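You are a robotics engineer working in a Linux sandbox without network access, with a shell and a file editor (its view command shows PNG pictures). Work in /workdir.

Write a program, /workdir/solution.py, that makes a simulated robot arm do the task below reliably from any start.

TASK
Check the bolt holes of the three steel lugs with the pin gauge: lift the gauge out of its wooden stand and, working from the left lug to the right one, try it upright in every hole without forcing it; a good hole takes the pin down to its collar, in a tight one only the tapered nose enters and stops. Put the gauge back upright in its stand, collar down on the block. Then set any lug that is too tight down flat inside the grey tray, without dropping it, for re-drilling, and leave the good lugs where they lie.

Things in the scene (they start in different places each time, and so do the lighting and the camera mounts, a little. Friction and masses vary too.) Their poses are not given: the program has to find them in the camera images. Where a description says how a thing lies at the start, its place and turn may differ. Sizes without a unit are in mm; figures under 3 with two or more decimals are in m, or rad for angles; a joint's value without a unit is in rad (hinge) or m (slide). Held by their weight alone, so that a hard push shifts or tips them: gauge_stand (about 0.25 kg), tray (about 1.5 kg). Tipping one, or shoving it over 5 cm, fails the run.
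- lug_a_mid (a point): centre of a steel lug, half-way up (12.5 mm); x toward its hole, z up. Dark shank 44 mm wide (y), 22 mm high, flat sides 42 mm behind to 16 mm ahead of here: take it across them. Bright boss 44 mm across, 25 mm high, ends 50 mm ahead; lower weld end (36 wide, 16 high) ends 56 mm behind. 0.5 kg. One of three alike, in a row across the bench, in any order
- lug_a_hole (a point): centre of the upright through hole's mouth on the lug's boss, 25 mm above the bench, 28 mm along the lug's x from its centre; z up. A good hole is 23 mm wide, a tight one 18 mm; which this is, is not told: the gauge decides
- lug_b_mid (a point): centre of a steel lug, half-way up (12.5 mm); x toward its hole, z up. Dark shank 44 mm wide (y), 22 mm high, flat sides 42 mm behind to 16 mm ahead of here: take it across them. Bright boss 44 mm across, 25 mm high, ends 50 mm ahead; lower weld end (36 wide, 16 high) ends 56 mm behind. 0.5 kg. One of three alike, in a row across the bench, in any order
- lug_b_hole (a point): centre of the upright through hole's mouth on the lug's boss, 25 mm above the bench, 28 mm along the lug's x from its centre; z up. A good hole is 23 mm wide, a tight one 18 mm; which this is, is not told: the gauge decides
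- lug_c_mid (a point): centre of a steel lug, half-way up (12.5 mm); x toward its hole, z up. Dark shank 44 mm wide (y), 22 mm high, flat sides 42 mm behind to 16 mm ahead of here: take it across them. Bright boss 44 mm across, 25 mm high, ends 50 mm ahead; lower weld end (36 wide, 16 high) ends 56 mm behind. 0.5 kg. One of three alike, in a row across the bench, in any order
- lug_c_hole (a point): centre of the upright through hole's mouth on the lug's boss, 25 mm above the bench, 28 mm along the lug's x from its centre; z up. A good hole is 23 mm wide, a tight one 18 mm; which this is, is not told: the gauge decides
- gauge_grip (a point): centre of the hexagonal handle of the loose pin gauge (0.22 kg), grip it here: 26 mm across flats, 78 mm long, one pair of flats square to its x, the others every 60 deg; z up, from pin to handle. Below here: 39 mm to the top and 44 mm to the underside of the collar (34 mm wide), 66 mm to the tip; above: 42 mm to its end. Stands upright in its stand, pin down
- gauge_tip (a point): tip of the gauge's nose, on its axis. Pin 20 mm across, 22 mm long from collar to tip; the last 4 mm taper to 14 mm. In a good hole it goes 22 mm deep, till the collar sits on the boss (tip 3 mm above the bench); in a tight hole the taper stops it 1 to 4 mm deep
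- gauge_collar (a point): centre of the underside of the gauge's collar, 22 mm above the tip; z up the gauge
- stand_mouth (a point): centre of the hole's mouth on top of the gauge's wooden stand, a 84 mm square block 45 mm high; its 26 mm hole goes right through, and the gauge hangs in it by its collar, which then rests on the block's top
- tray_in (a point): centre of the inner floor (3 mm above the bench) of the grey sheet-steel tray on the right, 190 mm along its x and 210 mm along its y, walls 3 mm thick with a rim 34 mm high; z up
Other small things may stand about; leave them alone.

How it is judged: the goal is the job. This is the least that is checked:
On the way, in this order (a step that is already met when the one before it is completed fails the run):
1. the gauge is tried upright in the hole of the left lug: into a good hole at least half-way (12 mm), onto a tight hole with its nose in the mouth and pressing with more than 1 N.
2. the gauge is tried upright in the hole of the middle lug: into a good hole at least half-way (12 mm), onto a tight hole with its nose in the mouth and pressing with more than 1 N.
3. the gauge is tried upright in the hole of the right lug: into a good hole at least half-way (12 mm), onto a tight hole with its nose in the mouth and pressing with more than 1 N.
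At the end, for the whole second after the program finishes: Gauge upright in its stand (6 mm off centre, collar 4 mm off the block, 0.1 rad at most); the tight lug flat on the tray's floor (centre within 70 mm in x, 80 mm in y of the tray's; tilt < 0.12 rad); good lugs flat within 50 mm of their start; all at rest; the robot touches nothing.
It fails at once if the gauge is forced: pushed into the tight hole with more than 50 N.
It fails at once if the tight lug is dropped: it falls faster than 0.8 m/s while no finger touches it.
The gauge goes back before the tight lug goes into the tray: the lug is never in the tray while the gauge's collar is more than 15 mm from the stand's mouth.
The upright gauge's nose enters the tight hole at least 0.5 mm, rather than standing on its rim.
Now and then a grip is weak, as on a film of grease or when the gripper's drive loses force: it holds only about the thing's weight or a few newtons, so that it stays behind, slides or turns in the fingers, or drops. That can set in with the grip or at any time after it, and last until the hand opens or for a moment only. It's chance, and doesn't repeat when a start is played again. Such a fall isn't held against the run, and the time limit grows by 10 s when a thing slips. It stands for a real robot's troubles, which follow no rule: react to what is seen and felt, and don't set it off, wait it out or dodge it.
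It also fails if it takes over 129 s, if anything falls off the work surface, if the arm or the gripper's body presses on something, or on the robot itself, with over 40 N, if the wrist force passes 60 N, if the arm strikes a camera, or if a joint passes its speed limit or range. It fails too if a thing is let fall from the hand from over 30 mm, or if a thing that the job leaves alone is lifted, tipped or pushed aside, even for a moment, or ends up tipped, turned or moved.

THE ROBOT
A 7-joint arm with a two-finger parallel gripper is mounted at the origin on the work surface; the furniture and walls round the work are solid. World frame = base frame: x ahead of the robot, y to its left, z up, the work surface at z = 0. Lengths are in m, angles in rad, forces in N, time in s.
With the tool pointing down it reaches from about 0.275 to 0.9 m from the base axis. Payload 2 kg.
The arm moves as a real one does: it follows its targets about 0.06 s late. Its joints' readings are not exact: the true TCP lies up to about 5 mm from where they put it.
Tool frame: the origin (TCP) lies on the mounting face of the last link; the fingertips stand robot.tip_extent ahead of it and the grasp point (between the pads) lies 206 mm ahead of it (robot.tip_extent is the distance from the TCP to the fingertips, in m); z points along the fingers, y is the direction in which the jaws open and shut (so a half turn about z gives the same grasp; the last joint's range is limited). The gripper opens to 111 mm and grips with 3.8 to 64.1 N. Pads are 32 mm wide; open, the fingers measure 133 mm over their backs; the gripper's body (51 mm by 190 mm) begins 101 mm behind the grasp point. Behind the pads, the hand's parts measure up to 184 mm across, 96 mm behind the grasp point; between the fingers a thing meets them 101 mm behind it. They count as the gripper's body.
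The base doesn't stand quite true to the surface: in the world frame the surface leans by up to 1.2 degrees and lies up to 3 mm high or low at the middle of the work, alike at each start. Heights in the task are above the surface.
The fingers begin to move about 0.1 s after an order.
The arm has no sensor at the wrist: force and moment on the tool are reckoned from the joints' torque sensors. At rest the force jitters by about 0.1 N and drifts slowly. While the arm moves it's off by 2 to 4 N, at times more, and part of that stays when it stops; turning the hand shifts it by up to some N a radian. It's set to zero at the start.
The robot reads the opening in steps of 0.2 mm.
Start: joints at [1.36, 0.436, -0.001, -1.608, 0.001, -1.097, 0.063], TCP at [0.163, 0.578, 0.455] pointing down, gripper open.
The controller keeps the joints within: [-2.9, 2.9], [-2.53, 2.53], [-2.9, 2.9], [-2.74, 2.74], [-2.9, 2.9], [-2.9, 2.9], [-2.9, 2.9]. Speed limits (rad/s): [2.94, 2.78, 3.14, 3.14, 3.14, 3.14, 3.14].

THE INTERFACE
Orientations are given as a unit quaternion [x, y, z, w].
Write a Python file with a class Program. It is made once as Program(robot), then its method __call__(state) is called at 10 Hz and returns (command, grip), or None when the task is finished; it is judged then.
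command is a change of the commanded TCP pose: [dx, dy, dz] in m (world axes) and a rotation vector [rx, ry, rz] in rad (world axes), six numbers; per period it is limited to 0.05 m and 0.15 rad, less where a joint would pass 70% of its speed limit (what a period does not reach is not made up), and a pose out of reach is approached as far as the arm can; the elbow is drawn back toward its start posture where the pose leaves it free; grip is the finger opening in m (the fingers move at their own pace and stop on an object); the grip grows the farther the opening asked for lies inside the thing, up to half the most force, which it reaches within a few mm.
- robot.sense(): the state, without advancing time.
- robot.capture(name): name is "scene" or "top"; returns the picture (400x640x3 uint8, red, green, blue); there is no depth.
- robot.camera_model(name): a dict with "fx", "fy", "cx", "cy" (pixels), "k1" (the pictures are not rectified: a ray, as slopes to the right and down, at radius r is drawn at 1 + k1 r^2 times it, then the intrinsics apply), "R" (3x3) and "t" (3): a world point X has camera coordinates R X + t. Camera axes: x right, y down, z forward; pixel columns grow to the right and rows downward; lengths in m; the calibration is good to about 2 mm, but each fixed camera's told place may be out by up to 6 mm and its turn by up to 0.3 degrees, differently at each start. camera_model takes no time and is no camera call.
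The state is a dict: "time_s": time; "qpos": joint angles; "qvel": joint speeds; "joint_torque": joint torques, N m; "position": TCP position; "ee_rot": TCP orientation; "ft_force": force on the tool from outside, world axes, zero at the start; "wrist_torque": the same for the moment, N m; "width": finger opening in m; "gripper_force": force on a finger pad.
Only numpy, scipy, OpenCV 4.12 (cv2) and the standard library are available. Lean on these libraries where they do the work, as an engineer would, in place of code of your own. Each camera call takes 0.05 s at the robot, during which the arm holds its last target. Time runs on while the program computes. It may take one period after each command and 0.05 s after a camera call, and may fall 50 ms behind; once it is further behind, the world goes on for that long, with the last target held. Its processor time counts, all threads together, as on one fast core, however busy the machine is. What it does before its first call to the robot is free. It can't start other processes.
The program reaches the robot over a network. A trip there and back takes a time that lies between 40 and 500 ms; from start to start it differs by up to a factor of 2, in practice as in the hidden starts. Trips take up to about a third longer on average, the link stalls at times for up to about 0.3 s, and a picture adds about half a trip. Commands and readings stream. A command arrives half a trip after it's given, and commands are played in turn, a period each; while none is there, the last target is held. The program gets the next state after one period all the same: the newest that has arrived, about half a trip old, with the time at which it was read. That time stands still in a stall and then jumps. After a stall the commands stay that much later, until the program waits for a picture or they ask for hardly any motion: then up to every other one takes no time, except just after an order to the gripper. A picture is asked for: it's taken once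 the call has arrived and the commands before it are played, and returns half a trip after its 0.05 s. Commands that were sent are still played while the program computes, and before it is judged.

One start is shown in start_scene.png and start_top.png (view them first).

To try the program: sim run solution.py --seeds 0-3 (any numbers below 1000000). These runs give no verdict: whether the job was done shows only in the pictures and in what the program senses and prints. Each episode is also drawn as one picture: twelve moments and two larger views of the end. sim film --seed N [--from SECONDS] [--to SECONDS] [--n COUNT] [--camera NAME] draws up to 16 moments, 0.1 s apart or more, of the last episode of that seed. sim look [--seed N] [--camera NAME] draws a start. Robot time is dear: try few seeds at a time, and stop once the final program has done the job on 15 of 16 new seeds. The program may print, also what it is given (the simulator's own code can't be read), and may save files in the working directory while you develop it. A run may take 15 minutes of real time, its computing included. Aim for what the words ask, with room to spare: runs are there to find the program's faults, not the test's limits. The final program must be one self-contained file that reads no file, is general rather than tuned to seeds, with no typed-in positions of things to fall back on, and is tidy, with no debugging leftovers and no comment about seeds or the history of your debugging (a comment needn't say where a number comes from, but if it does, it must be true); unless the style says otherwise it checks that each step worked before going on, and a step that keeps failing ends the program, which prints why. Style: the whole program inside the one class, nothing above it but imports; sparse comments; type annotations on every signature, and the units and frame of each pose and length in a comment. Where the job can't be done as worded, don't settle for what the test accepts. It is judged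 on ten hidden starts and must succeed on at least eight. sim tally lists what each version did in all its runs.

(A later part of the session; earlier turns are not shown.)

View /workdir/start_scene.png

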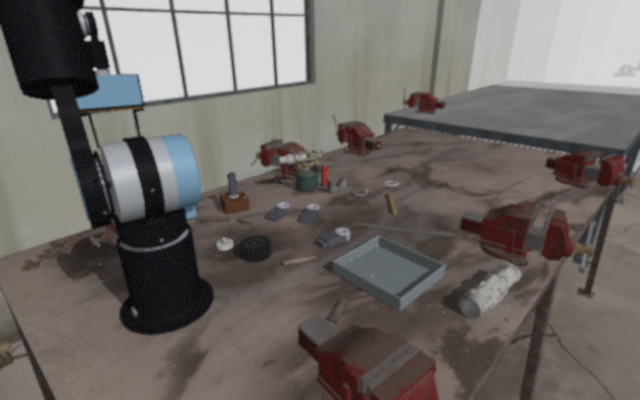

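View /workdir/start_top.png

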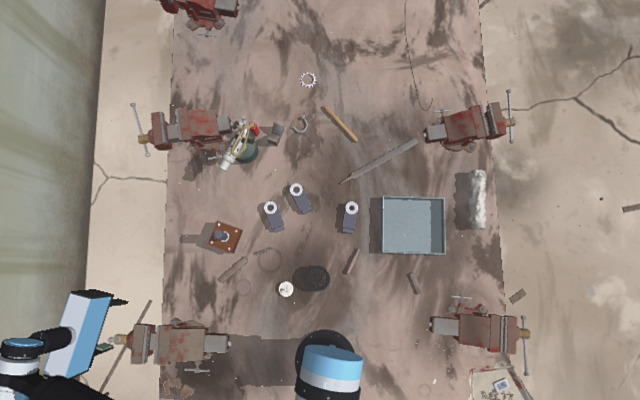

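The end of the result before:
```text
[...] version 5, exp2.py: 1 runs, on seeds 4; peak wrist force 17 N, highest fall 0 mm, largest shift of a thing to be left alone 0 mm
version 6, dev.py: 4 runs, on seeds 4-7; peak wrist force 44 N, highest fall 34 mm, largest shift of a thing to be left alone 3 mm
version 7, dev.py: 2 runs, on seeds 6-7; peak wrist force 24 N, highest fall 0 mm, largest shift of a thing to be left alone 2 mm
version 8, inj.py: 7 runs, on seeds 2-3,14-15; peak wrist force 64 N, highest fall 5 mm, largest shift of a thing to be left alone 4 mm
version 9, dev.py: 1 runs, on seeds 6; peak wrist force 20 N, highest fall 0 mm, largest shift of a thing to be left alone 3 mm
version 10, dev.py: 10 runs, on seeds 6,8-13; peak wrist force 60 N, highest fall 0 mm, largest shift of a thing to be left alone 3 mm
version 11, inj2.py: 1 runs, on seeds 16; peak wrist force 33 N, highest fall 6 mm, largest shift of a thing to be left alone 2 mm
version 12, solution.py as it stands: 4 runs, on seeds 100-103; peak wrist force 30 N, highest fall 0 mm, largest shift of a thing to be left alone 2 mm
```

```bash
cd /workdir && sed -n 296,560p solution.py
```

```bash
cd /workdir && sed -n 560,800p solution.py
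```

```bash
cd /workdir && sim run dev.py --seeds 102
```

```text
        yield from self.move_tip(self.on_bench(tip, 0.07), 0.08)
        yield from self.move_tip(self.stand.point + 0.025 * self.UP, 0.2)
        self.allow_slide()
        yield from self.return_gauge()

    def stand_gauge_up(self, axis: np.ndarray) -> Steps:
        """Picks up the fallen gauge, whose axis (map) points to its top, and puts it in its stand."""
        tilt, bearing = np.arccos(axis[2]), np.arctan2(axis[1], axis[0])
        side = 1.0 if np.cos(bearing - 0.35) > 0 else -1.0  # keeps the last joint in its range
        yaw = np.arctan2(side * axis[1], side * axis[0])
        lean = max(tilt - 1.4, 0.0)  # keeps the wrist off the bench once the gauge is upright
        turn = self.downward(yaw, -side * lean)
        plans = [(self.gauge_tip + (self.GRIP + shift) * axis, yaw, opening)
                 for opening in (0.048, 0.042) for shift in (0, 0.012, -0.012, 0.024, 0.036)]  # m, map
        grip, _, opening = plans[np.argmax([min(self.finger_room(*plan)[0], plan[2] / 2 - 0.012) for plan in plans])]
        grip = np.r_[grip[:2], max(grip[2], self.on_bench(grip, self.finger_reach(turn) + 0.003)[2])]  # m, map
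        yield from self.straddle(grip, turn, opening)
        yield from self.clamp(0.023, 0.033)
        self.forget_tip((self.PADS + turn.inv().apply(self.gauge_tip - grip)) * [1, 0, 1], [0.005, 0.002, 0.004])
        yield from self.move_pads(grip + 0.05 * self.UP, turn, 0.12)
        # The hand ends up nearly level, left of the stand, the wrist (0.39 m back) 0.33 m ahead of the base.
        away = np.arccos(np.clip((0.33 - self.stand.point[0]) / 0.39, -0.55, 0.0))
        last_yaw = away - np.pi * (side > 0)
        above = self.stand.point + 0.125 * self.UP  # m, map
        yield from self.move_pads((grip + above) / 2 + 0.08 * self.UP, self.downward((yaw + last_yaw) / 2), 0.3)
        yield from self.move_pads(above, self.downward(last_yaw, side * (tilt - lean)), 0.3)
        yield from self.return_gauge()

    def reject(self, lug: Thing, lane: float) -> Steps:
        """Sets the lug in the tray, lane (m) to the left of its centre."""
        for _ in range(self.TRIES):
            try:
                yield from self.carry_lug(lug, lane)
                if self.state["time_s"] > self.TIME_LIMIT - 9:
                    print("No time is left for a look at the lug in the tray")
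                    yield from self.back_off()
                    return
            except self.Slipped as reason:
                print(f"Recovering: {reason}")
            yield from self.look_again(lug)
            if self.lies_in_tray(lug):
                return
        raise self.Failed("the tight lug does not get into the tray")

    def carry_lug(self, lug: Thing, lane: float) -> Steps:
        """Takes the lug across its shank to lane (m) left of the tray's centre and lets it down."""
        grip, yaw, lean = self.plan_lug_grip(lug)
        openings = np.arange(0.058, 0.085, 0.004)  # m
        opening = openings[np.argmax([self.finger_room(grip, yaw, width)[0] for width in openings])]
        yield from self.straddle(grip, self.downward(yaw, lean), opening)
        yield from self.clamp(0.04, 0.05)
        # The jaws stop higher than planned if the lug rests on something.
        raised = max(self.pads()[2] - grip[2], 0.0)  # m
        height = grip[2] - self.on_bench(grip, 0.0)[2] + raised + self.TRAY_FLOOR  # m, above the bench
        goal = self.on_bench(self.tray.point + self.lying(self.tray.yaw).apply([0, lane, 0]), height)  # m, map
        yield from self.move(self.target + 0.06 * self.UP, self.turn, 0.1)
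        yield from self.move_pads(goal + 0.057 * self.UP, self.downward(self.tray.yaw, lean), 0.25)
        yield from self.move_pads(goal + 0.012 * self.UP, self.turn, 0.08)
        yield from self.press(0.018 + raised)
        yield from self.release(0.062)

    def plan_lug_grip(self, lug: Thing) -> tuple[np.ndarray, float, float]:
        """Grasp point (m, map), yaw and least lean (rad) that keep the wide hand off the stowed gauge."""
        yaw = (lug.yaw + np.pi / 2) % np.pi - np.pi / 2
        gauge = self.gauge_tip + np.outer(np.linspace(0, self.LENGTH - 0.008, 20), self.UP)  # m, map
        plans, gaps = [], []
        # A larger lean toward the base would stretch the wrist into its singularity.
        for lean in (0.0, 0.15, -0.15, 0.3, -0.3, -0.45):
            turn = self.downward(yaw, lean)
            for behind in (0.03, 0.024, 0.04, 0.053):  # m, from the hole
                grip = lug.point + self.lying(lug.yaw).apply([-behind, 0, 0])
                grip = self.on_bench(grip, self.finger_reach(turn) + 0.005)  # m, map
                x, y, z = turn.inv().apply(gauge - grip).T  # m, tool axes
                outside = np.maximum([abs(x) - 0.0255, abs(y) - 0.095, z + 0.096], 0)  # m, of the hand's body
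                plans.append((grip, yaw, lean))
                gaps.append(min(np.linalg.norm(outside, axis=0).min() - 0.015, 0.01))
        if max(gaps) < 0.003:
            raise self.Failed("the lug lies too close to the gauge's stand")
        return plans[np.argmax(gaps)]

    def finger_reach(self, turn: Rotation) -> float:
        """How far (m) the fingers reach below the grasp point."""
        return -(turn.apply(np.vstack(self.finger_solids(0.0)) - self.PADS) @ self.normal()).min()

    def straddle(self, grip: np.ndarray, turn: Rotation, opening: float) -> Steps:
        """Lowers the jaws, at opening (m), to grip (m, map), feeling past anything close by."""
        ahead = turn.apply([1, 0, 0])
        _, height = self.finger_room(grip, np.arctan2(ahead[1], ahead[0]), opening)  # m
        self.opening = opening
        yield from self.move_pads(self.on_bench(grip, 0.17), turn, 0.45)
        if height:
            yield from self.move_pads(self.on_bench(grip, height + self.finger_reach(turn) + 0.004), turn, 0.2)
            if (yield from self.press(0.01 + 0.032 * abs(ahead[2]))) is not None:
                print("A finger lands on something: gripping at this height")
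                yield from self.move(self.pose()[0] + 0.002 * self.UP, turn, 0.05)
                return
        yield from self.move_pads(grip, turn, 0.15)

    def finger_room(self, grip: np.ndarray, yaw: float, opening: float) -> tuple[float, float]:
        """The gap (m) from fingers at grip (m, map) to the nearest thing, and the height (m) of any close by."""
        corners = np.mgrid[-0.016:0.017:0.008, 0:0.012:0.011, 0:1].reshape(3, -1).T + [0, opening / 2, 0]
        fingers = grip + self.lying(yaw).apply(np.r_[corners, -corners])
        # Each thing with its outline's centre along its x, its half sizes and its height (m).
        boxes = [(lug, -0.031, [0.053, 0.022], self.BOSS) for lug in self.lugs]
        boxes += [(self.stand, 0.0, [0.042, 0.042], self.BLOCK), (self.tray, 0.0, [0.097, 0.107], self.TRAY_RIM)]
        gaps = []
        for thing, centre, half, height in boxes:
            local = self.lying(thing.yaw).inv().apply(fingers - thing.point)[:, :2] - [centre, 0]
            outside = (np.abs(local) - half).max(axis=1)
            gaps.append(((np.abs(outside) if thing is self.tray else outside).min(), height))
        return min(gaps)[0], max((height for gap, height in gaps if gap < 0.011), default=0.0)

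    def hangs_in(self, holder: Thing, tip: np.ndarray) -> bool:
        """Whether a gauge with its tip there (m, map) has its pin in the holder's hole."""
        return np.linalg.norm((tip - holder.point)[:2]) < 0.009 and tip[2] < holder.point[2] - 0.008

    def lies_in_tray(self, lug: Thing) -> bool:
        outline = np.vstack(self.posed(self.lug_solids(lug.bore), lug.point, self.lying(lug.yaw)))  # m, map
        local = self.lying(self.tray.yaw).inv().apply(outline - self.tray.point)
        return bool((np.abs(local[:, :2]) < [0.098, 0.108]).all())

    # ---- Motion ----

    def pose(self) -> tuple[np.ndarray, Rotation]:
        """The TCP as last read (m, arm)."""
        return np.array(self.state["position"]), Rotation.from_quat(self.state["ee_rot"])

    def pads(self) -> np.ndarray:
        """The commanded grasp point (m, map)."""
        point = self.target + self.turn.apply(self.PADS)
        return point - self.offset_rows(point) @ self.belief[:9]

    def downward(self, yaw: float, lean: float = 0.0) -> Rotation:
        """The hand with its x at yaw (rad, map), its fingers swung by lean (rad) from down toward x."""
        return self.lying(yaw) * Rotation.from_euler("XY", [np.pi, lean])

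    def leans(self) -> bool:
        return self.turn.apply(self.UP)[2] > -np.cos(0.1)

    def step(self, target: np.ndarray, turn: Rotation) -> Steps:
        """One period toward a TCP pose (m, arm), watching the grip."""
        command = np.r_[target - self.target, (turn * self.turn.inv()).as_rotvec()]
        self.target, self.turn = target, turn
        yield command
        if self.state["width"] < self.held_width:
            self.held_width = 0.0
            raise self.Slipped("the hand is empty")

    def move(self, target: np.ndarray, turn: Rotation, speed: float) -> Steps:
        """A straight minimum-jerk move of the TCP (m, arm) at up to speed (m/s)."""
        start, first = self.target, self.turn
        swing = (turn * first.inv()).as_rotvec()
        seconds = max(np.linalg.norm(target - start) / speed, np.linalg.norm(swing) / 1.3, 0.15)
        for phase in np.linspace(0, 1, int(np.ceil(18.75 * seconds)) + 1)[1:]:
            share = phase ** 3 * (10 - 15 * phase + 6 * phase ** 2)
            yield from self.step(start + share * (target - start), Rotation.from_rotvec(share * swing) * first)

    def move_pads(self, point: np.ndarray, turn: Rotation, speed: float) -> Steps:
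        """Brings the grasp point to point (m, map)."""
        offset = self.offset_rows(point) @ self.belief[:9]
        yield from self.move(point + offset - turn.apply(self.PADS), turn, speed)

    def move_tip(self, point: np.ndarray, speed: float) -> Steps:
        """Brings the held gauge's tip to point (m, map)."""
        target = self.target
        for _ in range(2):
            target = target + point - self.tip_at(target, self.turn)
        yield from self.move(target, self.turn, speed)

    def back_off(self) -> Steps:
        """Raises the open hand clear of everything on the bench and sets it upright."""
        pads = self.pads()  # m, map
        rise = max(self.on_bench(pads, 0.175)[2] - pads[2], 0.0) * self.UP  # m
        yield from self.move(self.target + rise, self.turn, 0.25)
        if self.leans():
            jaws = self.turn.apply([0, 1, 0])
            yield from self.move_pads(pads + rise + 0.04 * self.UP, self.downward(np.arctan2(jaws[0], -jaws[1])), 0.35)

    def wait(self, periods: int) -> Steps:
        for _ in range(periods):
            yield from self.step(self.target, self.turn)

    def settle(self) -> Steps:
        """Waits until the readings show the TCP on its target, making up any shortfall."""
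        target, turn = self.target, self.turn
        for _ in range(self.TRIES):
            arrived = 0
            for _ in range(20):
                position, rotation = self.pose()
                arrived += (np.linalg.norm(position - target) < 0.001
                            and (rotation * turn.inv()).magnitude() < 0.01)
                if arrived == 2:
                    return
                yield from self.wait(1)
            self.target, self.turn = self.pose()
            yield from self.move(target, turn, 0.1)
        raise self.Failed("the arm does not reach its target")

    def press(self, travel: float, tare: bool = True) -> Steps:
        """Feels down by at most travel (m) and returns the Touch, or None if there is none.

        Readings come late, so it is the target's lead over them that keeps the force gentle.
        """
        floor = self.target[2] - travel  # m, arm
        if tare:
            yield from self.settle()
            self.tare = np.median(self.forces)
        free, pressed = self.pose(), []
        for _ in range(int(travel / 0.0001) + 30):
            height = self.state["position"][2]  # m, arm
            pressed = [*pressed, height] if self.forces[-1] - self.tare > 10.0 else []
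            if len(pressed) > 3 and pressed[-4] - height < 0.0002:
                return self.Touch(self.pose(), True)
            if self.load() < 4.5:
                free = self.pose()
            elif not pressed and free[0][2] - height > 0.003:
                return self.Touch(free, False)
            if height < floor:
                return None
            wanted = max(height, floor) - self.LEAD * (0.85 if pressed else 1.0)  # m, arm
            yield from self.step(self.target - np.clip(self.target[2] - wanted, 0, 0.0008) * self.UP, self.turn)
        raise self.Failed("the arm does not follow its target")

    def load(self) -> float:
        """The smoothed upward force of contact."""
        return np.mean(np.array(self.forces)[-4:]) - self.tare

    def clamp(self, least: float, most: float) -> Steps:
        """Shuts the jaws firmly on something least to most (m) wide."""
        yield from self.settle()
        wide = self.opening  # m
        for _ in range(self.TRIES):
            self.opening = least - 0.01
            widths = []
            while len(widths) < 20 and not (len(widths) > 3 and widths[-4] < most and np.ptp(widths[-4:]) < 0.0005):
                yield from self.wait(1)
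                widths.append(self.state["width"])
            if not least < widths[-1] < most:
                raise self.Slipped(f"the jaws shut to {1000 * widths[-1]:.0f} mm")
            if self.state["gripper_force"] > 25.0:
                self.held_width = least - 0.003
                return
            print("The grip is weak: gripping again")
            yield from self.open_jaws(wide)
        raise self.Failed("the gripper has no force")

    def release(self, opening: float) -> Steps:
        """Takes the pressure off and opens the jaws to opening (m)."""
        self.held_width = 0.0
        yield from self.move(self.target + 0.0015 * self.UP, self.turn, 0.05)
        yield from self.open_jaws(opening)

    def open_jaws(self, opening: float) -> Steps:
        """Opens the jaws to opening (m)."""
        self.opening = opening
        for _ in range(30):
            yield from self.wait(1)
            if self.state["width"] > opening - 0.004:
                return
        raise self.Failed("the gripper does not open")

    # ---- Where the gauge's tip is: a Kalman filter on sightings and touches ----

    def offset_rows(self, point: np.ndarray) -> np.ndarray:
        """Takes the belief's first nine entries to arm minus map (m) near point (m, map)."""
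```

```text
        """Takes the belief's first nine entries to arm minus map (m) near point (m, map)."""
        return np.kron([1.0, *(point - self.centre)[:2]], np.eye(3))

    def tip_rows(self, position: np.ndarray, turn: Rotation) -> np.ndarray:
        """Takes the belief to the tip (m, map) less the TCP's position (m, arm)."""
        return np.c_[-self.offset_rows(position + turn.apply(self.PADS)), turn.as_matrix()]

    def tip_at(self, position: np.ndarray, turn: Rotation) -> np.ndarray:
        """The tip (m, map) at a TCP pose (m, arm)."""
        return position + self.tip_rows(position, turn) @ self.belief

    def tip_doubt(self, direction: np.ndarray) -> float:
        """The tip's standard deviation (m) along a direction (map)."""
        row = direction @ self.tip_rows(self.target, self.turn)
        return float(np.sqrt(row @ self.doubt @ row))

    def clearance(self) -> float:
        """How far (m) above a surface the tip's fast approach must end."""
        return 0.001 + 2 * self.tip_doubt(self.UP)

    def forget_tip(self, tip: np.ndarray, spread: Sequence[float]) -> None:
        """Starts the tip's place in the hand afresh from a guess and its spread (m, tool)."""
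        self.belief[9:] = tip
        self.doubt[9:, :] = self.doubt[:, 9:] = 0.0
        self.doubt[9:, 9:] = np.diag(np.square(spread))

    def allow_slide(self) -> None:
        """Widens the doubt for an upright gauge that may have slid along its axis."""
        axis = self.turn.inv().apply(self.UP)  # tool
        self.doubt[9:, 9:] += 0.0012 ** 2 * np.eye(3) + 0.03 ** 2 * np.outer(axis, axis)

    def learn(self, tip: np.ndarray, directions: Sequence[np.ndarray], spread: Sequence[float],
              pose: tuple[np.ndarray, Rotation]) -> None:
        """Takes in that at a TCP pose (m, arm) the tip lay at tip (m, map), to within spread (m)."""
        rows = np.array(directions) @ self.tip_rows(*pose)
        gain = self.doubt @ rows.T @ np.linalg.inv(rows @ self.doubt @ rows.T + np.diag(np.square(spread)))
        self.belief = self.belief + gain @ np.array(directions) @ (tip - self.tip_at(*pose))
        self.doubt = self.doubt - gain @ rows @ self.doubt

    def sight(self) -> Steps:
        """Looks at the held gauge, refines the belief and checks that it has not slipped."""
        yield from self.wait(2)
        picture = self.robot.capture("scene")
        self.state = self.robot.sense()
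        if np.linalg.norm(self.state["position"] - self.target) > 0.0015:
            yield from self.settle()
        expected = self.tip_at(*self.pose())
        seen, spread = self.find_held_gauge(picture, expected)
        axes = self.view_axes(expected)
        for axis, noise in zip(axes, np.minimum(spread, 0.0025)):
            miss = axis @ (seen - expected)  # m
            if abs(miss) > 0.001 + 3 * np.hypot(noise, self.tip_doubt(axis)):
                raise self.Slipped(f"the gauge has moved {1000 * abs(miss):.0f} mm in the hand")
        self.learn(seen, axes, spread, self.pose())

    # ---- Finding things ----

    def survey(self) -> None:
        """Finds the stand, the gauge, the lugs and the tray, and adjusts the cameras on them."""
        pictures = {name: self.robot.capture(name) for name in self.cameras}
        self.backdrops = dict(pictures)
        self.stand = self.find_stand(pictures["top"])
        self.fit_stowed_gauge(pictures["top"], 0.0)
        lugs = self.find_lugs(pictures["top"])
        if len(lugs) < 3:
            raise self.Failed("fewer than three lugs are in view")
        self.lugs = [lugs[i] for i in np.argsort([-lug.point[1] for lug in lugs])]
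        self.centre = np.mean([thing.point for thing in (self.stand, *self.lugs)], axis=0)
        self.adjust_cameras(pictures["scene"])
        self.tray = self.find_tray(pictures["top"])
        self.gauge_tip = self.first_tip = self.stand.point - self.PIN * self.normal()  # m, map
        gauge = self.posed(self.gauge_solids(), self.gauge_tip, self.lying(0.0))
        frame = (0, 0, *pictures["scene"].shape[1::-1])
        for name, picture in pictures.items():
            mask = self.silhouette(name, gauge, frame, 2).astype(np.uint8)
            self.backdrops[name] = cv2.inpaint(picture, mask, 3, cv2.INPAINT_TELEA)
        core = self.silhouette("scene", [self.gauge_tip + self.prism(0.005, (0.04, 0.09))], frame, 0)
        # The bright pin and collar, as multiples of the dark handle's colour.
        self.palette = np.outer([1.7, 1.8, 1.0], np.median(pictures["scene"][core], axis=0))

    def look_again(self, carried: Thing | None = None) -> Steps:
        """Takes the empty hand out of view, finds the lugs again and returns the top picture."""
        yield from self.open_jaws(max(self.opening, 0.05))
        yield from self.back_off()
        yield from self.move(*self.home, 0.48)
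        top = self.robot.capture("top")
        others = [lug for lug in self.lugs if lug is not carried]
        for lug in others:
            self.fit_lug(lug, top)
        if carried:
            for found in self.find_lugs(top):
                if all(np.linalg.norm(found.point - lug.point) > 0.03 for lug in others):
                    carried.point, carried.yaw = found.point, found.yaw
                    break
            else:
                raise self.Failed("the tight lug is not in view, or does not lie flat")
        return top

    def find_stand(self, top: np.ndarray) -> Thing:
        def template(x: np.ndarray, y: np.ndarray) -> list[np.ndarray]:
            screw, side = np.hypot(abs(x) - 0.031, abs(y) - 0.031), np.maximum(abs(x), abs(y))
            wood = (side < 0.042) & (screw > 0.005) & (np.hypot(x, y) > 0.02)
            return [self.contrast(wood, (side > 0.042) & (side < 0.055)),
                    self.contrast(screw < 0.004, screw < 0.009)]

        bright, _, wood = self.tones(self.plan_view(top, self.BLOCK))
        found, = self.search([wood, bright], template, 0.08, np.radians(np.arange(0, 90, 6)), 1)
        if found[3] < 0.55:
            raise self.Failed("the gauge's stand is not in view")
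        return self.Thing(self.on_bench(found, self.BLOCK), found[2])

    def fit_stowed_gauge(self, top: np.ndarray, play: float) -> None:
        """Refines the stand and the gauge in it, which may be off centre if play is 1 and not if 0."""
        def solids(p: np.ndarray) -> Program.Solids:
            return (self.posed(self.stand_solids(), self.on_bench(p, self.BLOCK), self.lying(p[2]))
                    + self.posed(self.gauge_solids(), tip(p), self.lying(p[3])))

        def tip(p: np.ndarray) -> np.ndarray:
            return self.on_bench(p[:2] + play * p[4:], self.BLOCK - self.PIN)

        fits = [self.fit([self.View("top", top)], solids, [*self.stand.point[:2], self.stand.yaw, yaw, 0, 0],
                         [0.001, 0.001, 0.02, 0.1, 0.001, 0.001]) for yaw in (0.0, 0.5)]
        best = fits[int(fits[1].cost < fits[0].cost)].x
        self.stand.point, self.stand.yaw = self.on_bench(best, self.BLOCK), best[2]
        self.gauge_tip = tip(best)  # m, map
        self.gauge_yaw = best[3]  # rad, map: square to a pair of flats

    def find_lugs(self, top: np.ndarray) -> list[Thing]:
        def template(x: np.ndarray, y: np.ndarray) -> list[np.ndarray]:
            radius = np.hypot(x, y)
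            boss = (radius > 0.012) & (radius < 0.021)
            shank = (abs(x + 0.052) < 0.03) & (abs(y) < 0.021)
            beside = (abs(x + 0.052) < 0.04) & (abs(y) < 0.032) & (radius > 0.024)
            ring = self.contrast(boss, radius < 0.008) + self.contrast(boss, abs(radius - 0.027) < 0.003)
            return [0.5 * ring - 0.4 * self.contrast(shank, beside), 0.3 * self.contrast(shank, beside),
                    0.7 * self.contrast(shank | boss, beside)]

        bright, grey, _ = self.tones(self.plan_view(top, self.BOSS))
        views = [bright, grey, self.changes(top) * grey]
        matches = self.search(views, template, 0.1, np.radians(np.arange(-180, 180, 12)), 3)
        lugs = [self.Thing(self.on_bench(found, self.BOSS), found[2]) for found in matches if found[3] > 0.42]
        for lug in lugs:
            self.fit_lug(lug, top)
        return lugs

    def fit_lug(self, lug: Thing, top: np.ndarray) -> None:
        def solids(p: np.ndarray) -> Program.Solids:
            return self.posed(self.lug_solids(p[3]), self.on_bench(p, self.BOSS), self.lying(p[2]))

        p = self.fit([self.View("top", top)], solids, [*lug.point[:2], lug.yaw, 0.021], [0.001, 0.001, 0.02, 0.002]).x
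        lug.point, lug.yaw, lug.bore = self.on_bench(p, self.BOSS), p[2], lug.bore or p[3]

    def gauge_is_stowed(self, scene: np.ndarray) -> bool:
        """Whether the gauge shows upright in its stand, collar down."""
        seat = self.stand.point - self.PIN * self.UP  # m, map
        axes = self.view_axes(seat)

        def solids(p: np.ndarray) -> Program.Solids:
            return self.posed(self.gauge_outline()[1:], seat + p @ axes, self.lying(0.0))

        view = self.View("scene", scene, self.backdrops["scene"], palette=self.palette[1:])
        fit = self.fit([view], solids, [0.0, self.SIGHT_RISE], [0.001, 0.001])
        return fit.gain > 1.2 * fit.cost and np.abs(fit.x).max() < 0.008

    def find_loose_gauge(self, top: np.ndarray, scene: np.ndarray) -> np.ndarray:
        """Finds the gauge away from its stand and returns its axis (map), from tip to top."""
        def template(x: np.ndarray, y: np.ndarray) -> list[np.ndarray]:
            return [self.contrast((abs(x) < 0.05) & (abs(y) < 0.012), (abs(x) < 0.065) & (abs(y) < 0.024))]

        def flat(p: np.ndarray) -> np.ndarray:
            return np.r_[self.on_bench(p, 0.0157), 1.61 * np.array([-np.sin(p[2]), np.cos(p[2])])]

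        def free_solids(p: np.ndarray) -> Program.Solids:
            turn = Rotation.from_rotvec([p[3], p[4], 0])
            return self.posed(self.gauge_outline(), p[:3] - turn.apply(self.MIDDLE * self.UP), turn)

        def flat_solids(p: np.ndarray) -> Program.Solids:
            return free_solids(flat(p))

        # A free pose is the gauge's middle (m, map) and its tilt from upright (rad, about x and y).
        free_starts = [[*lug.point + (self.MIDDLE - self.PIN) * self.UP, 0, 0] for lug in self.lugs]
        changed = self.changes(top) * self.tones(self.plan_view(top, self.BOSS))[1]
        found, = self.search([changed], template, 0.08, np.radians(np.arange(0, 180, 10)), 1)
        flat_starts = [found[:3], found[:3] + [0, 0, np.pi]]
        free_starts.append([*self.on_bench(found, self.MIDDLE), 0, 0])
        free_starts += [flat(p) * [1, 1, 1, share, share] + [0, 0, 0.015, 0, 0]
                        for p in flat_starts for share in (0.82, 1.0, 1.15)]
        guessed = self.posed(self.gauge_solids(), self.first_tip, self.lying(0.0))  # inpainted in the backdrops
        lugs = [solid for lug in self.lugs
                for solid in self.posed(self.lug_solids(lug.bore), lug.point, self.lying(lug.yaw))]
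        views = [self.View("top", top, self.backdrops["top"], guessed),
                 self.View("scene", scene, self.backdrops["scene"], guessed + lugs)]
        steps = [0.001, 0.001, 0.001, 0.03, 0.03]
        fits = [self.fit(views, flat_solids, start, steps[1:4]) for start in flat_starts]
        for fit in fits:
            fit.x, fit.gain = flat(fit.x), 1.15 * fit.gain  # lying on the bench is the likeliest
        fits += [self.fit(views, free_solids, start, steps, 8) for start in free_starts]
        best = fits[np.argmax([fit.gain for fit in fits])]
        if best.gain < best.cost / 3:
            raise self.Failed("the gauge is not in view")
        axis = Rotation.from_rotvec([*best.x[3:], 0]).apply(self.UP)
        if axis[2] > np.cos(0.2):
            self.fit_upright_gauge(views[0], best.x[:3] - self.MIDDLE * self.normal())
            return self.UP
        self.gauge_tip = best.x[:3] - self.MIDDLE * axis
        return axis

    def fit_upright_gauge(self, top: View, tip: np.ndarray) -> None:
        """Refines the place and turn of a gauge that stands with its tip near tip (m, map)."""
        height = next((lug.point[2] - self.PIN for lug in self.lugs if self.hangs_in(lug, tip)), tip[2])  # m, map

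        def solids(p: np.ndarray) -> Program.Solids:
            return self.posed(self.gauge_solids(), np.r_[p[:2], height], self.lying(p[2]))

        fits = [self.fit([top], solids, [*tip[:2], yaw], [0.001, 0.001, 0.1]) for yaw in (0.0, 0.5)]
        best = fits[int(fits[1].cost < fits[0].cost)].x
        self.gauge_tip, self.gauge_yaw = np.r_[best[:2], height], best[2]

    def find_tray(self, top: np.ndarray) -> Thing:
        def template(x: np.ndarray, y: np.ndarray) -> list[np.ndarray]:
            outside = np.maximum(abs(x) - 0.098, abs(y) - 0.108)
            return [self.contrast(outside < 0, outside < 0.017)]

        _, grey, _ = self.tones(self.plan_view(top, 0.02))
        found, = self.search([grey], template, 0.17, np.radians(np.arange(-45, 45, 5)), 1)
        if found[3] < 0.45:
            raise self.Failed("the tray is not in view")
        return self.Thing(self.on_bench(found, self.TRAY_FLOOR), found[2])

    def adjust_cameras(self, scene: np.ndarray) -> None:
        """Bundle adjustment of both cameras, the bench's plane and the four mouths."""
        things = [self.stand, *self.lugs]
        heights = [self.BLOCK] + [self.BOSS] * len(self.lugs)
        gauge = [solid - self.PIN * self.UP for solid in self.gauge_solids()]
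        shapes = [self.stand_solids() + gauge] + [self.lug_solids(lug.bore) for lug in self.lugs]
        pixels = {"top": self.project("top", np.array([thing.point for thing in things])), "scene": []}
        shift = np.zeros(2)
        for thing, shape in zip(things, shapes):
            axes = self.view_axes(thing.point)

            def solids(p: np.ndarray) -> Program.Solids:
```

```text
seed 102: ran (94.57 s, 2.35 s of it while the program computed)
  peaks (forces smoothed over 0.04 s; joint_speed as a share of its limit): {'wrist_N': 25.6, 'joint_speed': 0.31}
  printed:
    id 0445ae
      0.0 lug scores [71.2 70.7 62.5]
    plane [-0.6 -1.8 12.2] stand [504.8 295.7  47.1] bores [24.1 24.  18.3]
      6.3 clamp 25.8 32.0
      8.1 sight miss [-4.   6.1] sd [0.7 1.3] doubt [3.5 0.9]
    Recovering: the gauge has moved 6 mm in the hand
      9.2 sight miss [-3.7  5.4] sd [0.7 1.3] doubt [ 3.7 28.3]
     10.9 sight miss [-0.2 -0.6] sd [0.7 1.5] doubt [ 1.4 28.3]
     17.4 contact tip z 27.2  b [ 1.3 -3.3  0. ] h [ -0.5  -0.6 268.1] lat [2.2 1.3]
    The grip is weak: gripping again
    The grip is weak: gripping again
     23.4 clamp 25.8 32.0
     25.1 sight miss [-0.1  5.3] sd [0.7 1.4] doubt [1.6 0.6]
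     26.7 sight miss [1.2 2.8] sd [0.6 1.3] doubt [0.8 0.7]
     33.0 contact tip z 3.4  b [ 1.1 -3.3 -0.1] h [  0.8  -0.  271.3] lat [5.6 3.1]
     34.8 sight miss [0.1 2.3] sd [0.6 1.3] doubt [0.5 0.4]
    Lug 1 from the left is good
     37.0 sight miss [-0.1  1.2] sd [0.5 1.2] doubt [0.9 0.9]
     43.7 contact tip z 3.2  b [ 1.1 -3.7 -0.1] h [  1.4  -0.1 271.4] lat [3.6 3.5]
     45.5 sight miss [-0.2  1.1] sd [0.5 1.2] doubt [0.5 0.5]
    Lug 2 from the left is good
     47.5 sight miss [ 0.1 -1.8] sd [0.6 1.3] doubt [0.7 1.1]
     50.3 contact tip z 26.1  b [ 1.1 -3.7 -0.1] h [  1.4  -0.1 271.6] lat [2.5 1.9]
     53.3 contact tip z 23.5  b [ 1.1 -3.7 -0.1] h [  1.4  -0.1 271.6] lat [2.4 3.2]
    The gauge stops 0.9 mm deep
     57.4 contact tip z 22.6  b [ 1.  -3.9  0.1] h [  1.6  -0.1 272. ] lat [1.7 3.1]
    The gauge stops 2.4 mm deep
     59.1 sight miss [0.1 0.5] sd [0.6 1.3] doubt [0.4 0.5]
    Lug 3 from the left is tight
     62.8 sight miss [-0.1  3.4] sd [0.7 1.4] doubt [0.4 0.4]
     68.6 contact tip z 23.9  b [ 1.  -4.1  0.1] h [  1.9  -0.1 271.9] lat [3.3 1.6]
     70.3 confirm [ 0.1 -0.7] 9.3
    lean 0.0
     70.3 straddle 0.08199999999999999 [18.9  0. ]
     76.1 clamp 44.4 31.5
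     85.8 contact tip z -47.9  b [ 1.  -4.1  0.1] h [  1.9  -0.1 271.9] lat [3.5 6.6]
     91.9 lug scores [83.6 74.5 70. ]
       lugs moved [  0.8   1.2 267.9]
    Done: 1 of 3 lugs set aside
    q range [-0.6 -0.1 -0.2 -2.4 -0.2 -1.1 -0.8] [ 1.4  0.7  0.5 -1.6  0.2 -0.6  0.3]
seed 102 drawn, picture: /workdir/pics/film_52_102.png
1 run
```

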